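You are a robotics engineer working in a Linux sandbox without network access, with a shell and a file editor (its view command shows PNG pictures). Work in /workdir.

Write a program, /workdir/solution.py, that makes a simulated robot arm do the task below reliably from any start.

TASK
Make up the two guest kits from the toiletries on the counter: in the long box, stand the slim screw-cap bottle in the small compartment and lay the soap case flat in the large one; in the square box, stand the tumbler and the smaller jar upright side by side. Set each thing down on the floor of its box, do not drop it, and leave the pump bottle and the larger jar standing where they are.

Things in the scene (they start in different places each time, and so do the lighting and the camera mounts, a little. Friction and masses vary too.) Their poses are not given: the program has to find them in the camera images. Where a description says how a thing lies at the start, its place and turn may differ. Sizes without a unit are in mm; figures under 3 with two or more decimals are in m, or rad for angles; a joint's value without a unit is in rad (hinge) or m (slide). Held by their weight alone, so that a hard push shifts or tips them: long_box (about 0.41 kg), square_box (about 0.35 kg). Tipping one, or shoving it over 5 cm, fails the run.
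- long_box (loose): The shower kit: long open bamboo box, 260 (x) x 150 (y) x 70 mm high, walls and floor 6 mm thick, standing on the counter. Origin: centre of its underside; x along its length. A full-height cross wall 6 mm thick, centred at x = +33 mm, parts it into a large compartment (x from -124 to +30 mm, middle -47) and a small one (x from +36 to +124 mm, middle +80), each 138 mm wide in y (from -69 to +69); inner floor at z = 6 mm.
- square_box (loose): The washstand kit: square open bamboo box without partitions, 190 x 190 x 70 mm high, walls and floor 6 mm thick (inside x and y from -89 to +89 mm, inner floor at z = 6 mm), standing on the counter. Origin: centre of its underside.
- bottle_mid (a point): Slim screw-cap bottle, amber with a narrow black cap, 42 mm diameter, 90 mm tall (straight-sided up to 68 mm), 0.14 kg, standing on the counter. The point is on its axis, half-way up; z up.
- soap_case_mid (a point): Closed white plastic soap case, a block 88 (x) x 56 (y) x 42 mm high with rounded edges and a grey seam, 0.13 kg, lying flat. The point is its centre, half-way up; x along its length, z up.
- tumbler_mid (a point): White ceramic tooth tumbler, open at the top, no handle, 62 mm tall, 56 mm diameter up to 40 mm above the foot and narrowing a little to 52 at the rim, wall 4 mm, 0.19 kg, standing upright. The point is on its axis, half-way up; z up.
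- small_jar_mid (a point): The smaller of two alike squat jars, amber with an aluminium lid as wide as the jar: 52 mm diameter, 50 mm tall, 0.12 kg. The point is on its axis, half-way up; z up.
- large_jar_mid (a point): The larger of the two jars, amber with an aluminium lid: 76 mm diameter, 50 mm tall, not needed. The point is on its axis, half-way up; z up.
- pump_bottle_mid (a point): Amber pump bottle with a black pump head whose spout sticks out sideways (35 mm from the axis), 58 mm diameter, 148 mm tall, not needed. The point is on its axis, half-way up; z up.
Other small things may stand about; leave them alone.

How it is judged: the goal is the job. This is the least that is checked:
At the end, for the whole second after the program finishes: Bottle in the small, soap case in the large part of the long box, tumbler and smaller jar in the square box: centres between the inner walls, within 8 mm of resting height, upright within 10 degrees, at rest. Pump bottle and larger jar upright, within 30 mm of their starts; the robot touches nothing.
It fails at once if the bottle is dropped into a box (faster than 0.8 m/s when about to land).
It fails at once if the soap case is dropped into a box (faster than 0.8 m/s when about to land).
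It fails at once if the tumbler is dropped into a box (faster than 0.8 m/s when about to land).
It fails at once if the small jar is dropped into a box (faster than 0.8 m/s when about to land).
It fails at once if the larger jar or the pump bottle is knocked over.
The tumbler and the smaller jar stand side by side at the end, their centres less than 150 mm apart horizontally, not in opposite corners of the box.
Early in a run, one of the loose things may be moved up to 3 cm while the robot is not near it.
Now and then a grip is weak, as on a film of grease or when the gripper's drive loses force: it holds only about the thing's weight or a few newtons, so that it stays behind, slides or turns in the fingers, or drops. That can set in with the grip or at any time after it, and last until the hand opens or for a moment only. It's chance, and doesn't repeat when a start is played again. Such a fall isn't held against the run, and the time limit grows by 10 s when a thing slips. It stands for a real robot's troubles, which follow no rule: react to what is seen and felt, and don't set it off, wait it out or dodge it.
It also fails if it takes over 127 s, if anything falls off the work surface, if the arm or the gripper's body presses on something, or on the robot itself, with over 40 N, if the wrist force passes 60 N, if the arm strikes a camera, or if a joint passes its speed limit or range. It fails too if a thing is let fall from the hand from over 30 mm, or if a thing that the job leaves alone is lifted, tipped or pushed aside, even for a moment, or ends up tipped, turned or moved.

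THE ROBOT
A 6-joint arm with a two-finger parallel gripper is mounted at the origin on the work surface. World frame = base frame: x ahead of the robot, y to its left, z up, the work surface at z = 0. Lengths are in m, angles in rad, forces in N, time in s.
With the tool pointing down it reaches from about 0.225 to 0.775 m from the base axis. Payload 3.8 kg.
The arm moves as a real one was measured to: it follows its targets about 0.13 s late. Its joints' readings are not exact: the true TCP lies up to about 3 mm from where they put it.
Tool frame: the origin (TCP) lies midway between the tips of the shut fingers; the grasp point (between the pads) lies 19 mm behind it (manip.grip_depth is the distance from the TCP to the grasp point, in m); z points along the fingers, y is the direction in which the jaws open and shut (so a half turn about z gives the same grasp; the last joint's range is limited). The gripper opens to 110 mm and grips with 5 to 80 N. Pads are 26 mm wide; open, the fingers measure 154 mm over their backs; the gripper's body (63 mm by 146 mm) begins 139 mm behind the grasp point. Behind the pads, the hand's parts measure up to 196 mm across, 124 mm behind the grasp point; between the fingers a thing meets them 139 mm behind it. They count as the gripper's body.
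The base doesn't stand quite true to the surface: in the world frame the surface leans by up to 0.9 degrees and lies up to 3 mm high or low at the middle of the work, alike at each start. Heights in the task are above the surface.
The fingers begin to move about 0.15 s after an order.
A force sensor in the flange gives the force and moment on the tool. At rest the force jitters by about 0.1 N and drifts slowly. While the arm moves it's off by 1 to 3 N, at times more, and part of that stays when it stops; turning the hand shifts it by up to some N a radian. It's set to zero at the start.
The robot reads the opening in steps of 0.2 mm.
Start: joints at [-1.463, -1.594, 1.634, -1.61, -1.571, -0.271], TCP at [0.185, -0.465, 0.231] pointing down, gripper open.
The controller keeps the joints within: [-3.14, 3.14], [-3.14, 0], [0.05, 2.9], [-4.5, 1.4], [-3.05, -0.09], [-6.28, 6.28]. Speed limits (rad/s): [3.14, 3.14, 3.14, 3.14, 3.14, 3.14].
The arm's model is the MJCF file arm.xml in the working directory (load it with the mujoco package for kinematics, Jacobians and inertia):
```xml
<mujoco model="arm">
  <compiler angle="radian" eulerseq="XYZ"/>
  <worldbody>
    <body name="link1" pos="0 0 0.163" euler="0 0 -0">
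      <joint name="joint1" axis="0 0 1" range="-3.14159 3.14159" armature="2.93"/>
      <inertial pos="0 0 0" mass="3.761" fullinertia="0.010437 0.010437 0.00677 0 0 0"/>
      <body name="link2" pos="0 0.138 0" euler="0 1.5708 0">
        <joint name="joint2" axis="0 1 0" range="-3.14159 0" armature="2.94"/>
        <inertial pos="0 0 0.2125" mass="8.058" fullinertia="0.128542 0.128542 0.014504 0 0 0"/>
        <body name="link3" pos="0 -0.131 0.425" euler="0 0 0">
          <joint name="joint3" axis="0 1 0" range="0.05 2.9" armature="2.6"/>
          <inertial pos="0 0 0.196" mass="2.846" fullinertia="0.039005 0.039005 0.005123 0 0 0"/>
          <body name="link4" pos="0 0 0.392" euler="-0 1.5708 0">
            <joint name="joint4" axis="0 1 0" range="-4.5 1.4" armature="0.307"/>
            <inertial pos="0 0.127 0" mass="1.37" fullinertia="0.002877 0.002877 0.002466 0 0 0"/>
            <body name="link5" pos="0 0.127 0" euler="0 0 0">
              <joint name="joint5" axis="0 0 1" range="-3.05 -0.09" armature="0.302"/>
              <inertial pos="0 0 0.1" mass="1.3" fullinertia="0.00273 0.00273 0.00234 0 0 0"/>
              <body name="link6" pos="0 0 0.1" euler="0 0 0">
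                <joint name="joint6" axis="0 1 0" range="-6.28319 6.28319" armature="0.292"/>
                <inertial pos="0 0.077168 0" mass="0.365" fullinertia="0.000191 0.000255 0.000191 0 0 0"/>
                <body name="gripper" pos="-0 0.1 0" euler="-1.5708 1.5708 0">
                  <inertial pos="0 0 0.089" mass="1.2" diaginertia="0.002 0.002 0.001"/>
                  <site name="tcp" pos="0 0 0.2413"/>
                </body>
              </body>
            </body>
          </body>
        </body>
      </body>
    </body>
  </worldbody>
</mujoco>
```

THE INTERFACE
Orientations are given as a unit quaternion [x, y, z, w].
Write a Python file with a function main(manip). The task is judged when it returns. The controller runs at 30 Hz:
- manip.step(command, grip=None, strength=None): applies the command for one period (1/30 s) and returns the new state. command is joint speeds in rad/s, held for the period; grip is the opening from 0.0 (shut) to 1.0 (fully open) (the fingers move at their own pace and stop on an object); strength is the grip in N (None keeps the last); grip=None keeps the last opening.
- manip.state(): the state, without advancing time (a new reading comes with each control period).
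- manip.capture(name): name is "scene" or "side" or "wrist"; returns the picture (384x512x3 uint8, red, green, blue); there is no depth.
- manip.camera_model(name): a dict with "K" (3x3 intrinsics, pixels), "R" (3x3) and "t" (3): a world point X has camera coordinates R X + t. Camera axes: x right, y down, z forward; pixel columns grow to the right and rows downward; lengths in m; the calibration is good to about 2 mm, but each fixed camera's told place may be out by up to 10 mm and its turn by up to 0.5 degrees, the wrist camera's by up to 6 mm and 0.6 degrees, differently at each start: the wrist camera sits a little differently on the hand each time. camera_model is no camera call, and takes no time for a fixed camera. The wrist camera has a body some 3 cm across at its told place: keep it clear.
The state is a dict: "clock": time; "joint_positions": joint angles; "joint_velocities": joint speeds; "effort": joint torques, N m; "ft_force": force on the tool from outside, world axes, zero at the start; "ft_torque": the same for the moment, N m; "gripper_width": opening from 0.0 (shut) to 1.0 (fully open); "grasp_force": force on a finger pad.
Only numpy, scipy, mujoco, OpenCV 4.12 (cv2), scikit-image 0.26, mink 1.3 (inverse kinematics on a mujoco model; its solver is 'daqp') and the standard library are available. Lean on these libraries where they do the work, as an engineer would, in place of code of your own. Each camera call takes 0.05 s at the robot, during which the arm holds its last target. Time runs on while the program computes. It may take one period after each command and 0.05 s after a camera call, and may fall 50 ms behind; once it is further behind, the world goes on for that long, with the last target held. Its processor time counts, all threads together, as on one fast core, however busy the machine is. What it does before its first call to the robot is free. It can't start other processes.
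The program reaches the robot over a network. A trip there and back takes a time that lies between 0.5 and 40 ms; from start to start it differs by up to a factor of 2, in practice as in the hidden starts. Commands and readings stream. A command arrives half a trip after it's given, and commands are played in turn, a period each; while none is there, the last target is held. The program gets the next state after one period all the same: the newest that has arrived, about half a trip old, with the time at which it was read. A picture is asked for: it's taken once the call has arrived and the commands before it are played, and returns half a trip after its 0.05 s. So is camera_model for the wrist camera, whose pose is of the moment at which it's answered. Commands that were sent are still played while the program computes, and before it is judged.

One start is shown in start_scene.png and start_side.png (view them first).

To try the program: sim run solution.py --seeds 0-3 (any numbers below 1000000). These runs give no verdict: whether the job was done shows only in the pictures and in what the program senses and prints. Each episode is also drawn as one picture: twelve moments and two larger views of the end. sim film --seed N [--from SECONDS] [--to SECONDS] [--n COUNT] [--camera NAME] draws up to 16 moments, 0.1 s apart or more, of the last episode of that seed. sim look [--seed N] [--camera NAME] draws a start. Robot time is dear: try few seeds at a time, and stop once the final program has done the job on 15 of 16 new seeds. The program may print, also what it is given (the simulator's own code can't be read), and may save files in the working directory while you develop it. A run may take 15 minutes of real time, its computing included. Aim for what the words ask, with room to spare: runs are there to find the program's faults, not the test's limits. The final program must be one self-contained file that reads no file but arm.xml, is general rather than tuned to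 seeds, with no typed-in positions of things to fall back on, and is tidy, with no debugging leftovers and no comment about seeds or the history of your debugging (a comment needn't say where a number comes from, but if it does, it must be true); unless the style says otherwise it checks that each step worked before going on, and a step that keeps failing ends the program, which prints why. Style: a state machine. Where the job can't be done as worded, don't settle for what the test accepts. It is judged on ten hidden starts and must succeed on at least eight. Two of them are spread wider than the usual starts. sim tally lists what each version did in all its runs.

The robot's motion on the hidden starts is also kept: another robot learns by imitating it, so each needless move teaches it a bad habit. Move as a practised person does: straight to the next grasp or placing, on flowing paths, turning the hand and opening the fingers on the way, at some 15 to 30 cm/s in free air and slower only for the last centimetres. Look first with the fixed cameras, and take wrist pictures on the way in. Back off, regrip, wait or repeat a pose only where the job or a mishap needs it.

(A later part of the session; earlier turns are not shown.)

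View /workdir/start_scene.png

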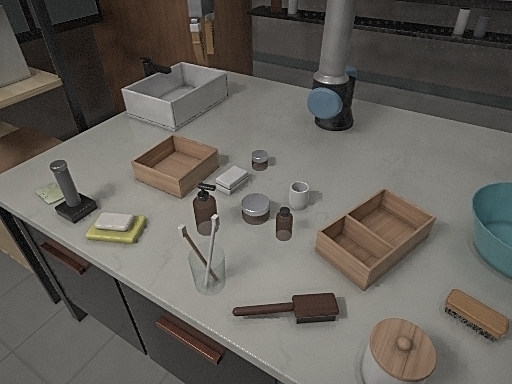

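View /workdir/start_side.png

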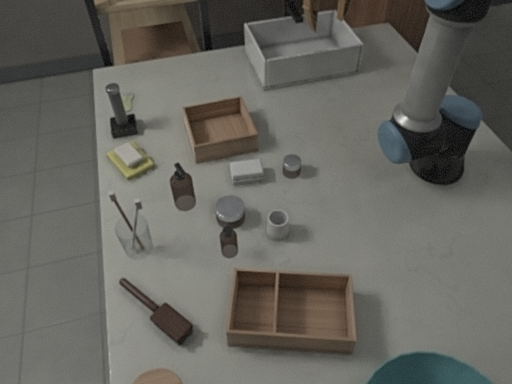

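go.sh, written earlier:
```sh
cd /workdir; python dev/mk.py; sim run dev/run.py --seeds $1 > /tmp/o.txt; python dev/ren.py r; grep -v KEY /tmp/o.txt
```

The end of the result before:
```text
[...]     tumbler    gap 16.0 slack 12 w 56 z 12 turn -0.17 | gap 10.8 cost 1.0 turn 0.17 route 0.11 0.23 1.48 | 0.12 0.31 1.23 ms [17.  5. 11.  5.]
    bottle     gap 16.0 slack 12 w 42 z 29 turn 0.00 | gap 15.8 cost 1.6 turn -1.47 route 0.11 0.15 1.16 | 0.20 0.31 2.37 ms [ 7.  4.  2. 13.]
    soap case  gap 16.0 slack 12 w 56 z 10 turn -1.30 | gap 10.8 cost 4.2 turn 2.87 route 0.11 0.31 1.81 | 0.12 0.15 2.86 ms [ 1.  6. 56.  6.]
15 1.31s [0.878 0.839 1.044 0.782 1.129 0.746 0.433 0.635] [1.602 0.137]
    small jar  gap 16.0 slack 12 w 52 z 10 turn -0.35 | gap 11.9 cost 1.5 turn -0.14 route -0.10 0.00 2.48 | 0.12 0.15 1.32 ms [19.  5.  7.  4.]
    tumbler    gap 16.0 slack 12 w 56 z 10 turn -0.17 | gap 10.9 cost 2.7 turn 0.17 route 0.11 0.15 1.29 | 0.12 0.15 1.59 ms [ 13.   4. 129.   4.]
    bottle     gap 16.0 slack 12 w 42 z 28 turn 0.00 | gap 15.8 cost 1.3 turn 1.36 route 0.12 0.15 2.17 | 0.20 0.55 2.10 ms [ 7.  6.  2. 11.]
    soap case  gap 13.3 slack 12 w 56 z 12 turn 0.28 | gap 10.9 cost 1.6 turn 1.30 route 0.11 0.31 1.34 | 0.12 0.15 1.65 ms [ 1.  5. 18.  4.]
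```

```bash
cd /workdir; cat > dev/ed.py <<'E'
import atexit
s=open('/workdir/solution.py').read()
def rep(a,b):
    global s
    assert s.count(a)>=1,a
    s=s.replace(a,b)
def between(a,b,new):
    global s
    i=s.index(a); j=s.index(b,i); s=s[:i]+new+s[j:]
def save(): open('/workdir/solution.py','w').write(s)
E
cat > /tmp/e.py <<'E'
import sys; sys.path.insert(0,'/workdir/dev'); from ed import *
rep('''for name, i in self.index.items()}
''','''for name, i in self.index.items()}
        for name in BOXES:      # a box's floor is there to be touched, so distances are to its walls
            self.geoms[name] = self.geoms[name][1:]
''')
between("    def placing_gap(","    def is_home","")
rep("self.placing_gap(grasp, placing)","self.gap(placing.pose, opening, [grasp.thing.name], grasp.load)")
rep("> 1.25 * np.pi)","> 1.7 * np.pi)")
rep("self.gap(start + upward(self.ROOMY), opening, without, load)","self.gap(start, opening, without, load)")
rep(" if rise.at(t)[2] > self.ROOMY):","):")
rep('''        if pitch:
            pose[:3]''','''        width = 2 * thing.shape.extent(axes[:, 1] @ rotation)
        if width > 0.07:        # so wide a grasp fits into the box only with the thin ends of the fingers
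            higher = 0.012
        if pitch:
            pose[:3]''')
rep('''        width = 2 * thing.shape.extent(axes[:, 1] @ rotation)
        return Grasp''','''        return Grasp''')
rep("RELEASE_SLACK = 0.005 ","RELEASE_SLACK = 0.004 ")
between("    def recover(","    def rise_to",'''    def recover(self, mishap):
        """Answer a slip or an unexpected push."""
        arm = self.arm
        limit, arm.force_limit = arm.force_limit, None
        if isinstance(mishap, Blocked):
            arm.back_off()
        else:
            arm.brake()
        arm.held_width = None
        self.lost_at = arm.tcp[:2]
        arm.play(arm.end + LAG)
        arm.force_limit, arm.usual_force = limit, arm.forces[-1]
        self.failed(str(mishap))
        if self.holding and arm.width > 0.01:       # still in the fingers: it must be set down, not let fall
            arm.held_width = arm.width
            return self.reroute()
        self.holding = False
        return State.SEARCH

    def reroute(self):
        """Plan the way for a thing still held after a mishap: back to its place if that is just below."""
        arm, grasp = self.arm, self.grasp
        if np.linalg.norm(arm.goal[:2] - grasp.pose[:2]) < 0.02 and arm.goal[2] < grasp.pose[2] + 0.1:
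            self.placing, self.slide = Placing(grasp.thing, grasp.pose), min(0.04, arm.goal[2] - grasp.pose[2])
            return State.SET_DOWN
        self.route = arm.meanwhile(self.planner.route(arm.goal, self.placing.pose, grasp.width, grasp))
        return State.CARRY

''')
between("    def search(self):\n        raise","def main(",'''    def search(self):
        """Find the thing last handled, wherever it has ended up."""
        arm, last = self.arm, self.world.things.get(self.grasp.thing.name, self.grasp.thing)
        if arm.width < 0.01:
            arm.wanted_opening = MAX_OPENING
        self.rise_to(0.12)
        arm.wanted_opening = MAX_OPENING
        self.rise_to(0.17)
        while arm.opening < MAX_OPENING - 1e-6:
            arm.tick()
        pictures = [arm.picture(camera) for camera in ("wrist", "scene", "side")]
        thing, score = self.world.search([finish(picture.prepare()) for picture in pictures], last, self.lost_at)
        if not thing or score < 0.25:
            self.failed("can't find it again")
            return State.SEARCH
        self.world.put(thing, 0.003)
        print("found", thing.name, thing.xy, thing.tilt[2], score)
        return State.CHOOSE

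    def verify(self):
        self.rise_to(0.17)
        return State.DONE


''')
rep('''    def hold_height(''','''    def back_off(self):
        """Drop all strokes and go back to where the arm was just before it met something."""
        self.base, self.strokes = self.pose_at(self.time), []
        self.add(self.trail[0] - self.base, ease=2 * DT)

    def hold_height(''')
rep('''        speeds = (self.inverse(self.pose_at(self.time), self.joints) - self.joints) / DT
''','''        self.trail.append(self.pose_at(self.time))
        speeds = (self.inverse(self.trail[-1], self.joints) - self.joints) / DT
''')
rep('''        self.strokes, self.time = [], 0.0
''','''        self.strokes, self.time = [], 0.0
        self.trail = deque([self.base], maxlen=9)       # the latest targets
''')
save()
E
python /tmp/e.py; python dev/t2.py | grep soap; bash dev/go.sh 0-1
```

```text
    soap case  gap 16.0 slack 11 w 88 z 25 turn -1.30 | gap 5.3 cost 3.1 turn -0.27 route 0.12 0.31 1.81 | 0.12 0.31 1.27 ms [ 2.  6. 35.  6.]
    soap case  gap 16.0 slack 12 w 56 z 10 turn 0.02 | gap 15.4 cost 2.7 turn 1.55 route 0.12 0.31 1.64 | 0.12 0.15 1.85 ms [ 1.  6. 29.  5.]
    soap case  gap 16.0 slack 12 w 56 z 11 turn -0.41 | gap 15.5 cost 1.3 turn -1.13 route 0.11 0.23 1.84 | 0.13 0.15 1.88 ms [5. 6. 3. 7.]
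    soap case  gap 16.0 slack 12 w 56 z 12 turn 1.03 | gap 15.6 cost 1.4 turn 0.83 route 0.11 0.23 1.58 | 0.12 0.15 2.38 ms [7. 6. 2. 6.]
    soap case  gap 16.0 slack 12 w 56 z 12 turn 0.01 | gap 15.6 cost 0.5 turn -0.08 route 0.11 0.23 1.75 | 0.12 0.15 1.43 ms [13.  5.  2.  4.]
    soap case  gap 16.0 slack 12 w 56 z 11 turn -0.25 | gap 15.6 cost 2.5 turn -1.32 route 0.11 0.31 1.61 | 0.12 0.15 1.66 ms [ 1.  5. 30.  5.]
    soap case  gap 5.4 slack 7 w 56 z 11 turn 0.48 | gap 15.5 cost 1.2 turn 1.09 route 0.11 0.31 2.17 | 0.20 0.39 2.13 ms [ 1.  6.  2. 10.]
    soap case  gap 16.0 slack 12 w 56 z 11 turn 0.37 | gap 14.5 cost 2.3 turn -0.96 route 0.11 0.15 2.32 | 0.14 0.15 1.73 ms [ 6.  6. 23.  6.]
    soap case  gap 16.0 slack 12 w 56 z 11 turn 0.74 | gap 15.4 cost 1.5 turn 1.12 route 0.11 0.23 1.41 | 0.12 0.15 2.26 ms [16.  5.  3.  6.]
    soap case  gap 16.0 slack 12 w 56 z 10 turn -0.06 | gap 14.3 cost 2.1 turn -1.34 route 0.11 0.31 1.77 | 0.12 0.15 1.68 ms [ 1.  5. 19.  5.]
    soap case  gap 16.0 slack 11 w 88 z 24 turn 0.99 | gap 5.4 cost 3.8 turn 0.58 route 0.15 0.31 2.01 | 0.19 0.47 2.45 ms [ 2.  8. 34. 13.]
    soap case  gap 16.0 slack 12 w 56 z 12 turn -1.42 | gap 15.7 cost 0.7 turn -0.22 route 0.11 0.31 2.07 | 0.15 0.15 1.74 ms [0. 7. 2. 6.]
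    soap case  gap 13.0 slack 7 w 56 z 19 turn -0.82 | gap 11.2 cost 2.5 turn 0.82 route 0.12 0.15 1.79 | 0.20 0.31 1.96 ms [ 1.  6. 23. 11.]
    soap case  gap 16.0 slack 12 w 56 z 12 turn -1.30 | gap 14.4 cost 3.3 turn 1.30 route 0.11 0.23 1.73 | 0.20 0.55 2.57 ms [ 6.  5. 31. 13.]
    soap case  gap 16.0 slack 12 w 56 z 10 turn -1.30 | gap 15.4 cost 2.2 turn -0.27 route 0.11 0.15 1.65 | 0.12 0.15 1.67 ms [ 0.  5. 20.  5.]
    soap case  gap 13.3 slack 12 w 56 z 12 turn 0.28 | gap 15.6 cost 1.0 turn 1.30 route 0.11 0.31 1.34 | 0.12 0.15 1.65 ms [1. 5. 3. 5.]
seed 0: ran (21.66 s, 1.7 s of it while the program computed)
  peaks (forces smoothed over 0.04 s; joint_speed as a share of its limit): {'wrist_N': 29.64, 'joint_speed': 0.24}
  printed:
    6.1 s: small jar: the thing slipped in the fingers
    found small jar [0.46998648 0.04304111] [0. 0. 1.] 0.5989901224772136
    12.6 s: small jar: the hand met 17 N
    14.5 s: small jar: the hand met 16 N
    16.5 s: small jar: the hand met 17 N
    18.4 s: small jar: the hand met 17 N
    20.3 s: small jar: the hand met 16 N
    Giving up: small jar: the hand met 16 N, 5 times.
seed 1: ran (26.64 s, 1.89 s of it while the program computed)
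  peaks (forces smoothed over 0.04 s; joint_speed as a share of its limit): {'wrist_N': 35.4, 'joint_speed': 0.27}
  printed:
    9.9 s: small jar: the hand met 21 N
    found small jar [0.80251687 0.28276518] [-1.000000e+00  0.000000e+00  6.123234e-17] 0.5665597362794738
    19.4 s: tumbler: the hand met 36 N
    20.7 s: tumbler: the hand met 30 N
    22.1 s: tumbler: the hand met 34 N
    23.7 s: tumbler: the hand met 30 N
    25.3 s: tumbler: the hand met 24 N
    Giving up: tumbler: the hand met 24 N, 5 times.
seed 0 drawn, picture: /workdir/pics/film_21_0.png
seed 1 drawn, picture: /workdir/pics/film_21_1.png
2 run
```

```bash
cd /workdir; cat > dev/tr.py <<'E'
from t1 import *
from survey import fk
D=load(sys.argv[1]); a,b=map(float,sys.argv[2:4])
for e in D['ev']:
    if a<e[1]<b: print(e[0],round(e[1],2),e[2] and e[2].pose,e[3] and e[3].pose,e[4])
for n,c,g,s in D['log']:
    if a<s['clock']<b: print(n,'%.2f'%s['clock'],fk(s['joint_positions'])[0]*1e3,s['ft_force'].round(1),'g %.1f w %.1f f %.1f'%(g*110,s['gripper_width']*110,s['grasp_force']))
E
cat > dev/pv.py <<'E'
from t1 import *
out=[]
for s in sys.argv[1:]:
  for r in load(s)['pics']:
    if r['state']=='survey': continue
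    W,p=restore(r,True); im=draw(W,p,1.25,W.mean[18:24] if 'mean2' in r else 0.)
    sc=' '.join('%s%.1f'%(k[0]+k[-1]+k[1],v) for k,v in r.get('scores',{}).items())
    cv2.putText(im,'%s %.1f %s %s %s'%(s,r['clock'],r['state'],r['name'],np.round(r.get('in_hand',[]),3)),(5,450),0,.5,(0,255,255),1); cv2.putText(im,sc,(5,470),0,.5,(0,255,255),1); out.append(im)
while len(out)%3: out.append(out[0]*0)
for h in range(0,len(out),12): cv2.imwrite(f'/tmp/o{h//12}.png',np.vstack([np.hstack(out[i:i+3]) for i in range(h,min(h+12,len(out)),3)]))
E
python dev/tr.py 0 4.6 6.5; python dev/tr.py 0 11.5 13.2;python dev/tr.py 1 8.8 10.4; python dev/pv.py 1
```

View /tmp/o0.png

```text
carry 5.17 [0.47  0.043 0.012 1.95  0.   ] [ 0.625 -0.238  0.015  1.731  0.   ] ()
recover 5.7 [0.47  0.043 0.012 1.95  0.   ] [ 0.625 -0.238  0.015  1.731  0.   ] ('the thing slipped in the fingers',)
search 6.1 [0.47  0.043 0.012 1.95  0.   ] [ 0.625 -0.238  0.015  1.731  0.   ] ()
take 4.63 [470.062  43.025  31.631] [ 0.4  0.4 -0.8] g 76.0 w 75.9 f 0.0
take 4.67 [469.995  43.008  26.796] [-0.  -0.7 -1.2] g 76.0 w 75.9 f 0.0
take 4.70 [469.867  43.072  22.683] [-0.3 -0.4 -0.4] g 76.0 w 75.9 f 0.0
take 4.73 [469.776  43.082  19.362] [ 0.3 -0.3 -0.4] g 70.7 w 75.9 f 0.0
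take 4.77 [469.762  43.082  16.888] [-0.6 -0.6 -0.6] g 65.3 w 75.9 f 0.0
take 4.80 [469.735  43.095  15.101] [-0.3  0.  -0.8] g 60.0 w 75.9 f 0.0
take 4.83 [469.881  43.051  14.044] [ 0.  -0.  -0.2] g 54.7 w 75.9 f 0.0
take 4.87 [469.866  43.068  13.229] [-0.1 -0.2  0. ] g 49.3 w 75.9 f 0.0
take 4.90 [469.878  43.038  12.736] [ 0.   0.1 -0. ] g 44.0 w 74.6 f 0.0
take 4.93 [469.92   43.036  12.465] [0.1 0.4 0.1] g 38.7 w 71.4 f 0.0
take 4.97 [469.957  43.043  12.305] [-0.1  0.2  0.3] g 33.3 w 67.0 f 0.0
take 5.00 [469.961  43.063  12.205] [-0.2  0.2  0.3] g 28.0 w 62.1 f 0.0
take 5.03 [470.     43.027  12.17 ] [-0.2  0.1  0.1] g 22.7 w 57.1 f 0.0
take 5.07 [469.988  43.069  12.132] [-0.3 -0.   0.1] g 17.3 w 51.8 f 0.1
take 5.10 [470.021  43.062  12.106] [-0.2  0.1  0.7] g 12.0 w 49.5 f 22.0
take 5.13 [470.018  43.046  12.124] [-0.6  0.1  0.9] g 6.7 w 49.5 f 22.0
take 5.17 [470.01   43.045  12.099] [-0.6 -0.2  0.9] g 1.3 w 49.5 f 22.0
carry 5.20 [470.026  43.051  12.095] [-0.6  0.2  0.8] g 0.0 w 49.5 f 22.0
carry 5.23 [470.023  43.056  12.094] [-0.4  0.1  1.1] g 0.0 w 49.5 f 22.0
carry 5.27 [470.013  43.058  12.103] [-0.1 -0.   0.5] g 0.0 w 49.7 f 16.3
carry 5.30 [469.998  43.044  12.126] [ 0.1  0.2 -0.6] g 0.0 w 50.3 f 10.4
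carry 5.33 [469.931  43.072  12.267] [-0.2  0.1 -1. ] g 0.0 w 50.3 f 9.3
carry 5.37 [469.888  43.072  12.677] [ 0.   0.2 -1.1] g 0.0 w 50.3 f 9.0
carry 5.40 [469.794  43.079  13.51 ] [-0.3  0.5 -2.2] g 0.0 w 50.5 f 8.9
carry 5.43 [469.707  43.098  14.971] [-0.1 -0.  -2.2] g 0.0 w 50.3 f 8.9
carry 5.47 [469.69  43.1   17.25] [-0.4  0.2 -2.3] g 0.0 w 50.3 f 8.9
carry 5.50 [469.615  43.089  20.394] [-0.6 -0.3 -2.7] g 0.0 w 50.1 f 8.9
carry 5.53 [469.619  43.12   24.514] [ 0.  -0.2 -2.3] g 0.0 w 50.1 f 8.9
carry 5.57 [469.671  43.089  29.587] [-0.6 -0.6 -2. ] g 0.0 w 49.8 f 8.9
carry 5.60 [469.737  43.042  35.559] [-0.4  0.3 -2. ] g 0.0 w 49.5 f 8.8
carry 5.63 [469.904  42.934  42.266] [-1.2  0.7 -2. ] g 0.0 w 48.8 f 8.8
carry 5.67 [470.123  42.729  49.561] [ 0.6  0.6 -1. ] g 0.0 w 46.7 f 8.3
carry 5.70 [470.519  42.273  57.289] [-0.3  0.4 -0.3] g 0.0 w 25.0 f 0.0
recover 5.73 [471.139  41.442  65.327] [0.4 0.2 0.6] g 0.0 w 12.3 f 0.0
recover 5.77 [471.943  40.127  73.459] [ 0.1  0.2 -0.4] g 0.0 w 6.2 f 0.0
recover 5.80 [473.046  38.31   81.685] [ 0.   0.6 -0.2] g 0.0 w 3.1 f 0.0
recover 5.83 [474.307  36.086  89.846] [ 0.3 -0.2 -0.5] g 0.0 w 1.5 f 0.0
recover 5.87 [475.718  33.706  97.787] [ 0.2 -0.8  0.5] g 0.0 w 0.8 f 0.0
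recover 5.90 [477.096  31.314 105.169] [-0.1 -1.4  1.8] g 0.0 w 0.5 f 0.0
recover 5.93 [478.34   29.155 111.633] [1.2 0.2 2. ] g 0.0 w 0.5 f 0.0
recover 5.97 [479.308  27.385 116.841] [ 1.1 -0.4  2.6] g 0.0 w 0.5 f 0.0
recover 6.00 [480.023  26.03  120.756] [1.1 0.2 1.8] g 0.0 w 0.5 f 0.0
recover 6.03 [480.414  25.125 123.414] [ 0.4 -0.2  1.1] g 0.0 w 0.5 f 0.0
recover 6.07 [480.638  24.521 125.112] [0.2 0.3 0.8] g 0.0 w 0.5 f 0.0
recover 6.10 [480.729  24.148 126.178] [0.2 0.5 0.2] g 0.0 w 0.5 f 0.0
search 6.13 [480.753  23.968 126.808] [-0.2  0.  -0.2] g 5.3 w 0.5 f 0.0
search 6.17 [480.724  23.882 127.144] [-0.2  0.2 -0.1] g 10.7 w 0.5 f 0.0
search 6.20 [480.739  23.795 127.4  ] [ 0.2  0.2 -0.2] g 16.0 w 0.5 f 0.0
search 6.23 [480.706  23.738 127.494] [-0.   0.1 -0.4] g 21.3 w 0.5 f 0.0
search 6.27 [480.73   23.728 127.593] [ 0.1 -0.1 -0.6] g 26.7 w 0.5 f 0.0
search 6.30 [480.71   23.707 127.616] [ 0.   0.1 -0.5] g 32.0 w 1.8 f 0.0
search 6.33 [480.692  23.697 127.643] [ 0.2  0.1 -0.6] g 37.3 w 4.9 f 0.0
search 6.37 [480.614  23.713 127.725] [ 0.   0.1 -0.9] g 42.7 w 9.1 f 0.0
search 6.40 [480.597  23.748 128.129] [ 0.1  0.  -1.4] g 48.0 w 14.0 f 0.0
search 6.43 [480.5    23.754 129.065] [-0.2  0.1 -1.8] g 53.3 w 19.0 f 0.0
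search 6.47 [480.415  23.749 130.894] [-0.5 -0.1 -1.9] g 58.7 w 24.2 f 0.0
recover 12.34 [0.47  0.044 0.012 1.935 0.   ] [ 0.63  -0.237  0.015  1.733  0.   ] ('the hand met 17 N',)
carry 12.61 [0.47  0.044 0.012 1.935 0.   ] [ 0.63  -0.237  0.015  1.733  0.   ] ()
set_down 11.51 [ 628.354 -236.613  129.966] [ 2.1 -0.7 -0.7] g 0.0 w 49.3 f 22.0
set_down 11.54 [ 628.921 -236.922  124.745] [ 2.1 -1.3 -0.7] g 0.0 w 49.3 f 22.0
set_down 11.57 [ 629.32  -237.182  119.004] [ 1.9 -0.6  0.3] g 0.0 w 49.3 f 22.0
set_down 11.61 [ 629.546 -237.277  112.52 ] [ 1.2 -1.  -0.1] g 0.0 w 49.3 f 22.0
set_down 11.64 [ 629.637 -237.363  105.602] [ 1.7 -1.2  1.1] g 0.0 w 49.3 f 22.0
set_down 11.68 [ 629.727 -237.363   98.466] [ 1.5 -1.4  0.1] g 0.0 w 49.3 f 22.0
set_down 11.71 [ 629.728 -237.386   91.198] [ 1.5 -0.9 -0.4] g 0.0 w 49.3 f 22.0
set_down 11.74 [ 629.697 -237.405   83.908] [ 2.1 -2.1 -0.9] g 0.0 w 49.3 f 22.0
set_down 11.78 [ 629.683 -237.392   76.763] [ 1.7 -1.  -0.6] g 0.0 w 49.3 f 22.0
set_down 11.81 [ 629.691 -237.331   69.742] [ 1.1 -0.9 -0.8] g 0.0 w 49.3 f 22.0
set_down 11.84 [ 629.673 -237.362   62.922] [ 1.2 -1.2 -1. ] g 0.0 w 49.3 f 22.0
set_down 11.88 [ 629.6   -237.32    56.339] [ 1.1 -1.3 -1.6] g 0.0 w 49.3 f 22.0
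set_down 11.91 [ 629.586 -237.307   50.151] [ 2.3 -0.6 -0.9] g 0.0 w 49.3 f 22.0
set_down 11.94 [ 629.526 -237.256   44.402] [ 2.4 -0.7 -2. ] g 0.0 w 49.3 f 22.0
set_down 11.97 [ 629.455 -237.206   39.281] [ 1.9 -1.2 -2.2] g 0.0 w 49.3 f 22.0
set_down 12.01 [ 629.428 -237.194   34.903] [ 1.6 -1.  -2.5] g 0.0 w 49.3 f 22.0
set_down 12.04 [ 629.343 -237.196   31.085] [ 1.4 -0.5 -2.1] g 0.0 w 49.3 f 22.0
set_down 12.07 [ 629.348 -237.139   27.974] [ 1.9 -0.  -1.8] g 0.0 w 49.3 f 22.0
set_down 12.11 [ 629.343 -237.14    25.362] [ 1.9 -0.5 -1.4] g 0.0 w 49.3 f 22.0
set_down 12.14 [ 629.34  -237.199   23.276] [ 1.9 -0.6 -1.8] g 0.0 w 49.3 f 22.0
set_down 12.18 [ 629.39  -237.184   21.576] [ 1.7 -0.6 -1.8] g 0.0 w 49.3 f 22.0
set_down 12.21 [ 629.402 -237.224   20.129] [ 1.5 -0.7 -0.8] g 0.0 w 49.3 f 22.0
set_down 12.24 [ 629.451 -237.222   18.879] [ 1.6 -0.1 -1.2] g 0.0 w 49.3 f 22.0
set_down 12.28 [ 629.449 -237.23    17.688] [ 1.3  0.  -1.1] g 0.0 w 49.3 f 22.0
set_down 12.31 [ 629.46  -237.243   16.606] [ 1.6 -0.3 -0.8] g 0.0 w 49.3 f 22.0
set_down 12.34 [ 629.654 -237.341   15.878] [-0.7  1.2 15.9] g 0.0 w 49.3 f 22.0
recover 12.38 [ 630.114 -237.691   15.614] [-1.6  1.5 21.6] g 0.0 w 49.3 f 22.0
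recover 12.41 [ 630.541 -237.932   15.362] [-2.9  2.2 28.7] g 0.0 w 49.3 f 22.0
recover 12.44 [ 630.878 -238.126   15.16 ] [-3.1  2.6 33. ] g 0.0 w 49.3 f 22.0
recover 12.47 [ 630.986 -238.204   15.338] [-1.9  1.7 27.3] g 0.0 w 49.3 f 22.0
recover 12.51 [ 630.85  -238.122   15.811] [ 4.3 -1.2  9.7] g 0.0 w 49.3 f 22.0
recover 12.54 [ 630.371 -237.815   16.321] [ 1.7 -0.2 -0.7] g 0.0 w 49.3 f 22.0
recover 12.57 [ 629.82  -237.426   16.778] [ 1.4  0.2 -1.5] g 0.0 w 49.3 f 22.0
recover 12.61 [ 629.646 -237.326   17.386] [ 1.6 -0.  -1.1] g 0.0 w 49.3 f 22.0
carry 12.64 [ 629.608 -237.292   17.914] [ 1.6 -0.3 -0.9] g 0.0 w 49.3 f 22.0
carry 12.68 [ 629.623 -237.284   18.261] [ 1.7 -0.5 -1.4] g 0.0 w 49.3 f 22.0
carry 12.71 [ 629.593 -237.274   18.471] [ 1.8 -0.5 -1.3] g 0.0 w 49.3 f 22.0
carry 12.74 [ 629.551 -237.323   18.653] [ 1.8 -0.5 -1.4] g 0.0 w 49.3 f 22.0
carry 12.78 [ 629.502 -237.254   18.903] [ 1.7 -0.2 -2.1] g 0.0 w 49.3 f 22.0
carry 12.81 [ 629.456 -237.15    19.409] [ 2.   0.1 -2.3] g 0.0 w 49.3 f 22.0
carry 12.84 [ 629.337 -237.17    20.448] [ 1.5 -0.4 -2.5] g 0.0 w 49.3 f 22.0
carry 12.88 [ 629.255 -237.118   22.161] [ 1.4 -0.3 -3. ] g 0.0 w 49.3 f 22.0
carry 12.91 [ 629.229 -237.11    24.873] [ 1.6 -0.7 -3.6] g 0.0 w 49.3 f 22.0
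carry 12.94 [ 629.185 -237.042   28.567] [ 1.7 -0.7 -3.4] g 0.0 w 49.3 f 22.0
carry 12.97 [ 629.179 -237.094   33.351] [ 2.3 -0.9 -2.9] g 0.0 w 49.3 f 22.0
carry 13.01 [ 629.257 -237.119   39.12 ] [ 2.  -1.4 -3. ] g 0.0 w 49.3 f 22.0
carry 13.04 [ 629.318 -237.134   45.681] [ 2.1 -0.9 -2.2] g 0.0 w 49.3 f 22.0
carry 13.07 [ 629.418 -237.244   52.982] [ 2.5 -0.2 -2.5] g 0.0 w 49.3 f 22.0
carry 13.11 [ 629.551 -237.314   60.7  ] [ 1.8  0.2 -2.2] g 0.0 w 49.3 f 22.0
release 9.6 [0.555 0.021 0.012 1.95  0.   ] [0.598 0.345 0.02  1.509 0.   ] ()
recover 9.63 [0.555 0.021 0.012 1.95  0.   ] [0.598 0.345 0.02  1.509 0.   ] ('the hand met 21 N',)
search 9.9 [0.555 0.021 0.012 1.95  0.   ] [0.598 0.345 0.02  1.509 0.   ] ()
set_down 8.83 [597.977 344.547  43.097] [-2.2 -1.2 -1. ] g 0.0 w 49.5 f 22.0
set_down 8.87 [598.02  344.562  41.593] [-2.5 -1.1 -0.8] g 0.0 w 49.5 f 22.0
set_down 8.90 [598.043 344.574  40.268] [-2.5 -1.1 -1.2] g 0.0 w 49.5 f 22.0
set_down 8.93 [598.016 344.565  39.027] [-2.6 -0.9 -1.5] g 0.0 w 49.5 f 22.0
set_down 8.97 [598.009 344.567  37.898] [-2.3 -1.1 -1.1] g 0.0 w 49.5 f 22.0
set_down 9.00 [598.051 344.56   36.862] [-2.2 -1.1 -1. ] g 0.0 w 49.5 f 22.0
set_down 9.03 [598.079 344.586  35.848] [-2.  -1.3 -1.1] g 0.0 w 49.5 f 22.0
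set_down 9.07 [598.105 344.587  34.829] [-2.1 -0.9 -0.9] g 0.0 w 49.5 f 22.0
set_down 9.10 [598.075 344.585  33.811] [-2.3 -1.2 -0.9] g 0.0 w 49.5 f 22.0
set_down 9.13 [598.053 344.595  32.788] [-2.4 -0.9 -0.6] g 0.0 w 49.5 f 22.0
set_down 9.17 [598.085 344.61   31.835] [-2.3 -1.2 -0.8] g 0.0 w 49.5 f 22.0
set_down 9.20 [598.063 344.564  30.763] [-1.9 -0.7 -0.4] g 0.0 w 49.5 f 22.0
set_down 9.23 [598.074 344.58   29.806] [-1.9 -0.7 -0.5] g 0.0 w 49.5 f 22.0
set_down 9.27 [598.095 344.618  28.81 ] [-2.1 -0.5 -1.1] g 0.0 w 49.5 f 22.0
set_down 9.30 [598.095 344.562  27.784] [-2.  -0.4 -0.7] g 0.0 w 49.5 f 22.0
set_down 9.33 [598.068 344.6    26.789] [-2.2 -0.8 -0.6] g 0.0 w 49.5 f 22.0
set_down 9.37 [598.067 344.574  25.781] [-2.1 -1.2 -0.7] g 0.0 w 49.5 f 22.0
set_down 9.40 [598.075 344.598  24.765] [-2.4 -0.8 -1.2] g 0.0 w 49.5 f 22.0
set_down 9.43 [598.08  344.565  23.778] [-2.1 -0.9 -0.7] g 0.0 w 49.5 f 22.0
set_down 9.47 [598.088 344.568  22.772] [-2.1 -0.7 -0.9] g 0.0 w 49.5 f 22.0
set_down 9.50 [598.078 344.586  21.798] [-2.1 -0.9 -1. ] g 0.0 w 49.5 f 22.0
set_down 9.53 [598.087 344.572  20.788] [-2.5 -0.8 -0.9] g 0.0 w 49.5 f 22.0
set_down 9.57 [598.058 344.588  19.765] [-2.  -0.8 -0.5] g 0.0 w 49.5 f 22.0
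set_down 9.60 [598.152 344.607  18.896] [-5.6 -1.6 13.3] g 0.0 w 49.5 f 22.0
release 9.63 [598.517 344.765  18.596] [-6.  -2.3 19.4] g 60.0 w 49.5 f 22.0
recover 9.67 [598.943 344.918  18.367] [-6.7 -2.7 25.8] g 60.0 w 49.7 f 22.0
recover 9.70 [599.144 344.995  18.227] [-6.9 -2.8 26.6] g 60.0 w 49.7 f 22.0
recover 9.73 [599.24  345.045  18.372] [-5.9 -2.3 22.3] g 60.0 w 49.7 f 22.0
recover 9.77 [599.141 345.02   18.581] [-2.2 -0.9 13.4] g 60.0 w 49.7 f 22.0
recover 9.80 [598.996 344.928  19.039] [-2.2 -1.2  1.4] g 60.0 w 52.6 f 0.0
recover 9.83 [598.481 344.718  19.383] [-2.4 -1.1 -0.3] g 60.0 w 56.3 f 0.0
recover 9.87 [598.294 344.659  19.976] [-2.1 -1.1 -0. ] g 60.0 w 58.3 f 0.0
recover 9.90 [598.257 344.626  20.479] [-2.4 -1.   0. ] g 60.0 w 59.1 f 0.0
search 9.93 [598.229 344.655  20.857] [-2.1 -0.6 -0. ] g 60.0 w 59.6 f 0.0
search 9.97 [598.225 344.653  21.082] [-2.4 -1.  -0.4] g 60.0 w 59.7 f 0.0
search 10.00 [598.22  344.634  21.239] [-2.2 -0.9 -0.4] g 60.0 w 59.9 f 0.0
search 10.03 [598.199 344.61   21.397] [-2.1 -1.  -0.5] g 60.0 w 59.9 f 0.0
search 10.07 [598.121 344.614  21.682] [-1.9 -0.8 -0.9] g 60.0 w 60.0 f 0.0
search 10.10 [598.058 344.588  22.366] [-1.9 -0.9 -1.3] g 60.0 w 60.0 f 0.0
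search 10.13 [597.978 344.552  23.673] [-1.8 -1.1 -1.3] g 60.0 w 60.0 f 0.0
search 10.17 [597.91  344.499  25.801] [-2.2 -0.6 -1.1] g 60.0 w 60.0 f 0.0
search 10.20 [597.821 344.477  28.945] [-2.  -0.8 -1.3] g 60.0 w 60.0 f 0.0
search 10.23 [597.86  344.473  33.222] [-2.1 -1.1 -0.8] g 60.0 w 60.0 f 0.0
search 10.27 [597.854 344.502  38.507] [-1.4 -1.6 -1. ] g 60.0 w 60.0 f 0.0
search 10.30 [597.927 344.509  44.764] [-0.7 -1.8 -1.5] g 60.0 w 60.0 f 0.0
search 10.33 [598.046 344.567  51.813] [-1.3 -1.6 -1.6] g 60.0 w 60.0 f 0.0
search 10.37 [598.184 344.601  59.425] [-1.9 -1.3 -0.4] g 60.0 w 60.0 f 0.0
```

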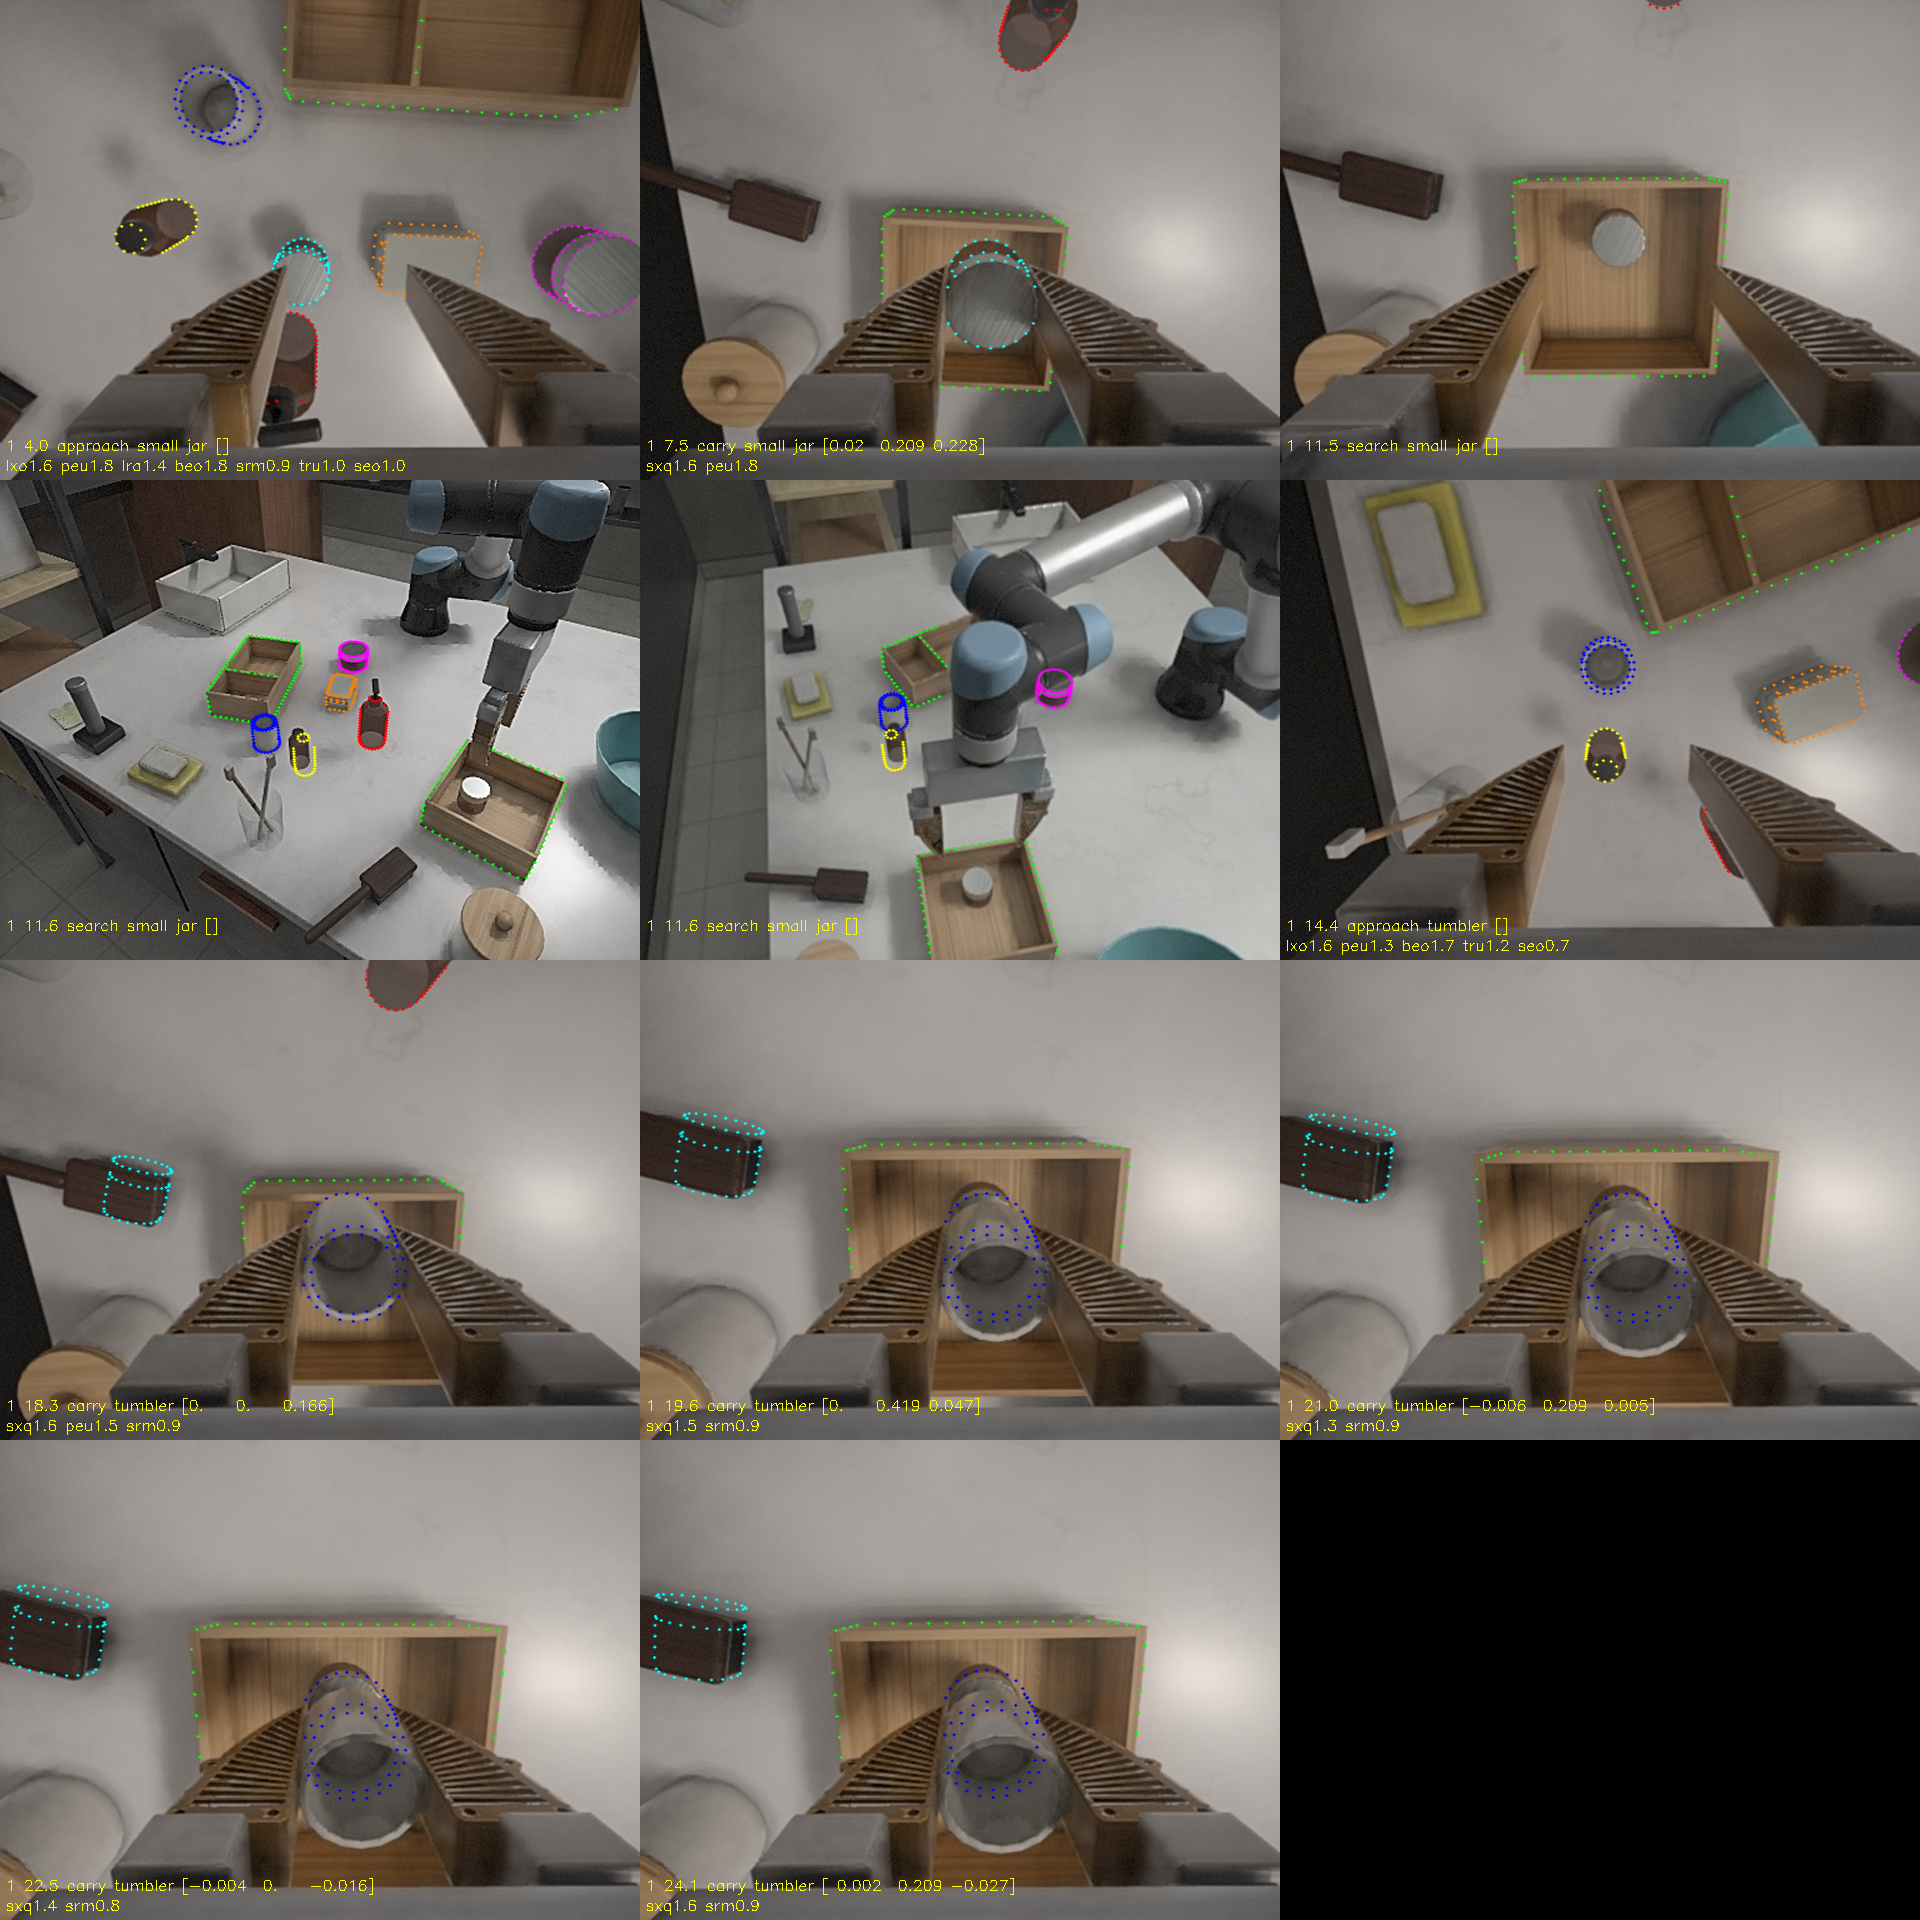

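```bash
cd /workdir; cat > /tmp/e.py <<'E'
import sys; sys.path.insert(0,'/workdir/dev'); from ed import *
between("    def set_down(self)","    def let_go",'''    def set_down(self):
        """Lower the thing until the floor is felt."""
        arm, pose = self.arm, self.placing.pose
        early = 0.005 + self.slide
        descent = self.come_down(pose, early)
        creep = arm.add(upward(-early - 0.008), descent.end - 0.2, speed=0.03 if self.slide else 0.018, ease=0.15)
        while arm.time < creep.end + LAG:
            if arm.tcp[2] < pose[2] + 0.04:     # from here on a push from below is the floor
                arm.force_limit = None
            arm.tick()
            if not arm.force_limit and arm.forces[-1][2] - np.median([force[2] for force in arm.forces]) > 3.5:
                arm.hold_height(arm.tcp[2] + 0.0005)
                break
        print("down", self.grasp.thing.name, round((arm.tcp[2] - pose[2]) * 1e3, 1), arm.forces[-1].round(1), round(arm.width * 1e3, 1))
        return State.RELEASE

''')
rep('''        self.add(upward(z - self.base[2]), ease=DT, speed=0.1)
''','''        self.base[2] = z
''')
rep('''        self.let_go(RELEASE_SLACK)
''','''        self.let_go(RELEASE_SLACK)
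        arm.force_limit = FORCE_LIMIT
''')
rep("np.zeros(3), 15.0","np.zeros(3), FORCE_LIMIT")
rep("limit, arm.force_limit = arm.force_limit, None","arm.force_limit = None")
rep("= limit, arm.forces[-1]","= FORCE_LIMIT, arm.forces[-1]")
rep("ARCH = 0.025 ","FORCE_LIMIT = 12.0                  # a push that wasn't expected\nARCH = 0.025 ")
rep('''        self.slide, turn, _ = arm''','''        slide, turn, _ = arm''')
rep('''        self.placing = arm.meanwhile(self.planner.placing(grasp, arm.goal, self.in_box))
''','''        self.slide = 0.0
        self.placing = arm.meanwhile(self.planner.placing(grasp, arm.goal, self.in_box))
''')
between("    def search(self, pictures","    def floor_under",'''    def search(self, pictures, last, centre):
        """Find a thing that was lost near centre, however it lies. last is its last known pose.
        The first picture is the wrist's."""
        self.things.pop(last.name, None)
        places = disc(centre, 0.25, 0.005)
        tilts = [np.eye(3), rot_y(np.pi / 2)]
        tilts.append(rot_y(np.pi / 2) @ rot_z(np.pi / 2) if last.name == "soap case" else rot_y(np.pi))
        candidates = [last]
        for tilt in tilts:
            guess = Thing(last.name, 0, 0, tilt=tilt, floor=Box.WALL / 2)
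            candidates += self.candidates(pictures, guess, places, 4) + self.candidates(pictures[:1], guess, places, 3)
        best = None, -np.inf
        for candidate in candidates:
            thing, score = self.choose(pictures, [replace(candidate, floor=self.floor_under(candidate.xy))])
            if not thing or thing.covers(self.clutter[self.clutter[:, 2] < 0.04, :2], 0).sum() > 15 and not thing.floor:
                continue
            fits = [seen.fit for seen in (self.sight(picture, thing) for picture in pictures) if seen]
            score += sum(fits) / (len(fits) + 0.5) - 0.6 * np.linalg.norm(thing.xy - centre) + 0.05 * thing.upright
            if score > best[1]:
                best = thing, score
        return best

''')
rep("if not thing or score < 0.25:","if not thing or score < 0.5:")
save()
E
python /tmp/e.py; bash dev/go.sh 0-3
```

```text
seed 0: ran (32.58 s, 2.06 s of it while the program computed)
  peaks (forces smoothed over 0.04 s; joint_speed as a share of its limit): {'wrist_N': 19.67, 'joint_speed': 0.33}
  printed:
    down small jar 0.5 [-0.2  0.5  8.5] 49.5
    down tumbler 0.7 [-0.3  1.5  9.9] 53.2
    16.1 s: tumbler: not seen where it was set down
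    found tumbler [ 0.63855679 -0.31570797] [0. 0. 1.] 0.9199068105879393
    down bottle -1.4 [-8.8 -2.2  4.6] 39.6
    down soap case -0.3 [-11.2 -14.6  11.1] 54.5
    Both kits are made up.
seed 1: ran (39.68 s, 3.49 s of it while the program computed)
  peaks (forces smoothed over 0.04 s; joint_speed as a share of its limit): {'wrist_N': 21.92, 'joint_speed': 0.33}
  printed:
    down small jar -0.6 [-2.2 -0.7  2.7] 49.5
    down tumbler -0.8 [-4.9 -1.6  7.4] 53.2
    17.4 s: tumbler: not seen where it was set down
    found tumbler [0.60321201 0.42362284] [0. 0. 1.] 0.8216860928351232
    down bottle 4.1 [-7.1  1.3 10.9] 39.1
    29.5 s: soap case: the thing slipped in the fingers
    found soap case [ 0.44856271 -0.03500813] [0. 0. 1.] 0.9501737005102799
    down soap case -0.1 [-8.3 11.9 11.8] 54.5
    Both kits are made up.
seed 2: ran (31.47 s, 1.13 s of it while the program computed)
  peaks (forces smoothed over 0.04 s; joint_speed as a share of its limit): {'wrist_N': 27.22, 'joint_speed': 0.42}
  printed:
    down bottle -0.8 [-1.7  1.1 11.1] 39.3
    down small jar 0.6 [-1.9  2.6 11.3] 49.7
    down soap case -0.5 [-4.2 -3.2 14.7] 54.5
    down tumbler 1.0 [-4.7  1.4 15.7] 53.1
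    Both kits are made up.
seed 3: ran (36.08 s, 2.57 s of it while the program computed)
  peaks (forces smoothed over 0.04 s; joint_speed as a share of its limit): {'wrist_N': 13.09, 'joint_speed': 0.52}
  printed:
    down bottle -0.1 [-3.6  0.6  7.4] 39.4
    11.9 s: small jar: the thing slipped in the fingers
    found small jar [0.69326831 0.01922203] [0. 0. 1.] 1.3344276425093853
    down small jar 0.3 [-3.4 -0.7  8.3] 49.3
    down soap case -1.5 [-4.2 -1.9  5. ] 54.5
    down tumbler 0.2 [-2.4 -4.2  3.4] 53.4
    32.0 s: tumbler: not seen where it was set down
    found tumbler [0.5104342  0.34538413] [0. 0. 1.] 1.0128254042671023
    Both kits are made up.
seed 0 drawn, picture: /workdir/pics/film_25_0.png
seed 1 drawn, picture: /workdir/pics/film_25_1.png
seed 2 drawn, picture: /workdir/pics/film_25_2.png
seed 3 drawn, picture: /workdir/pics/film_25_3.png
4 run
```

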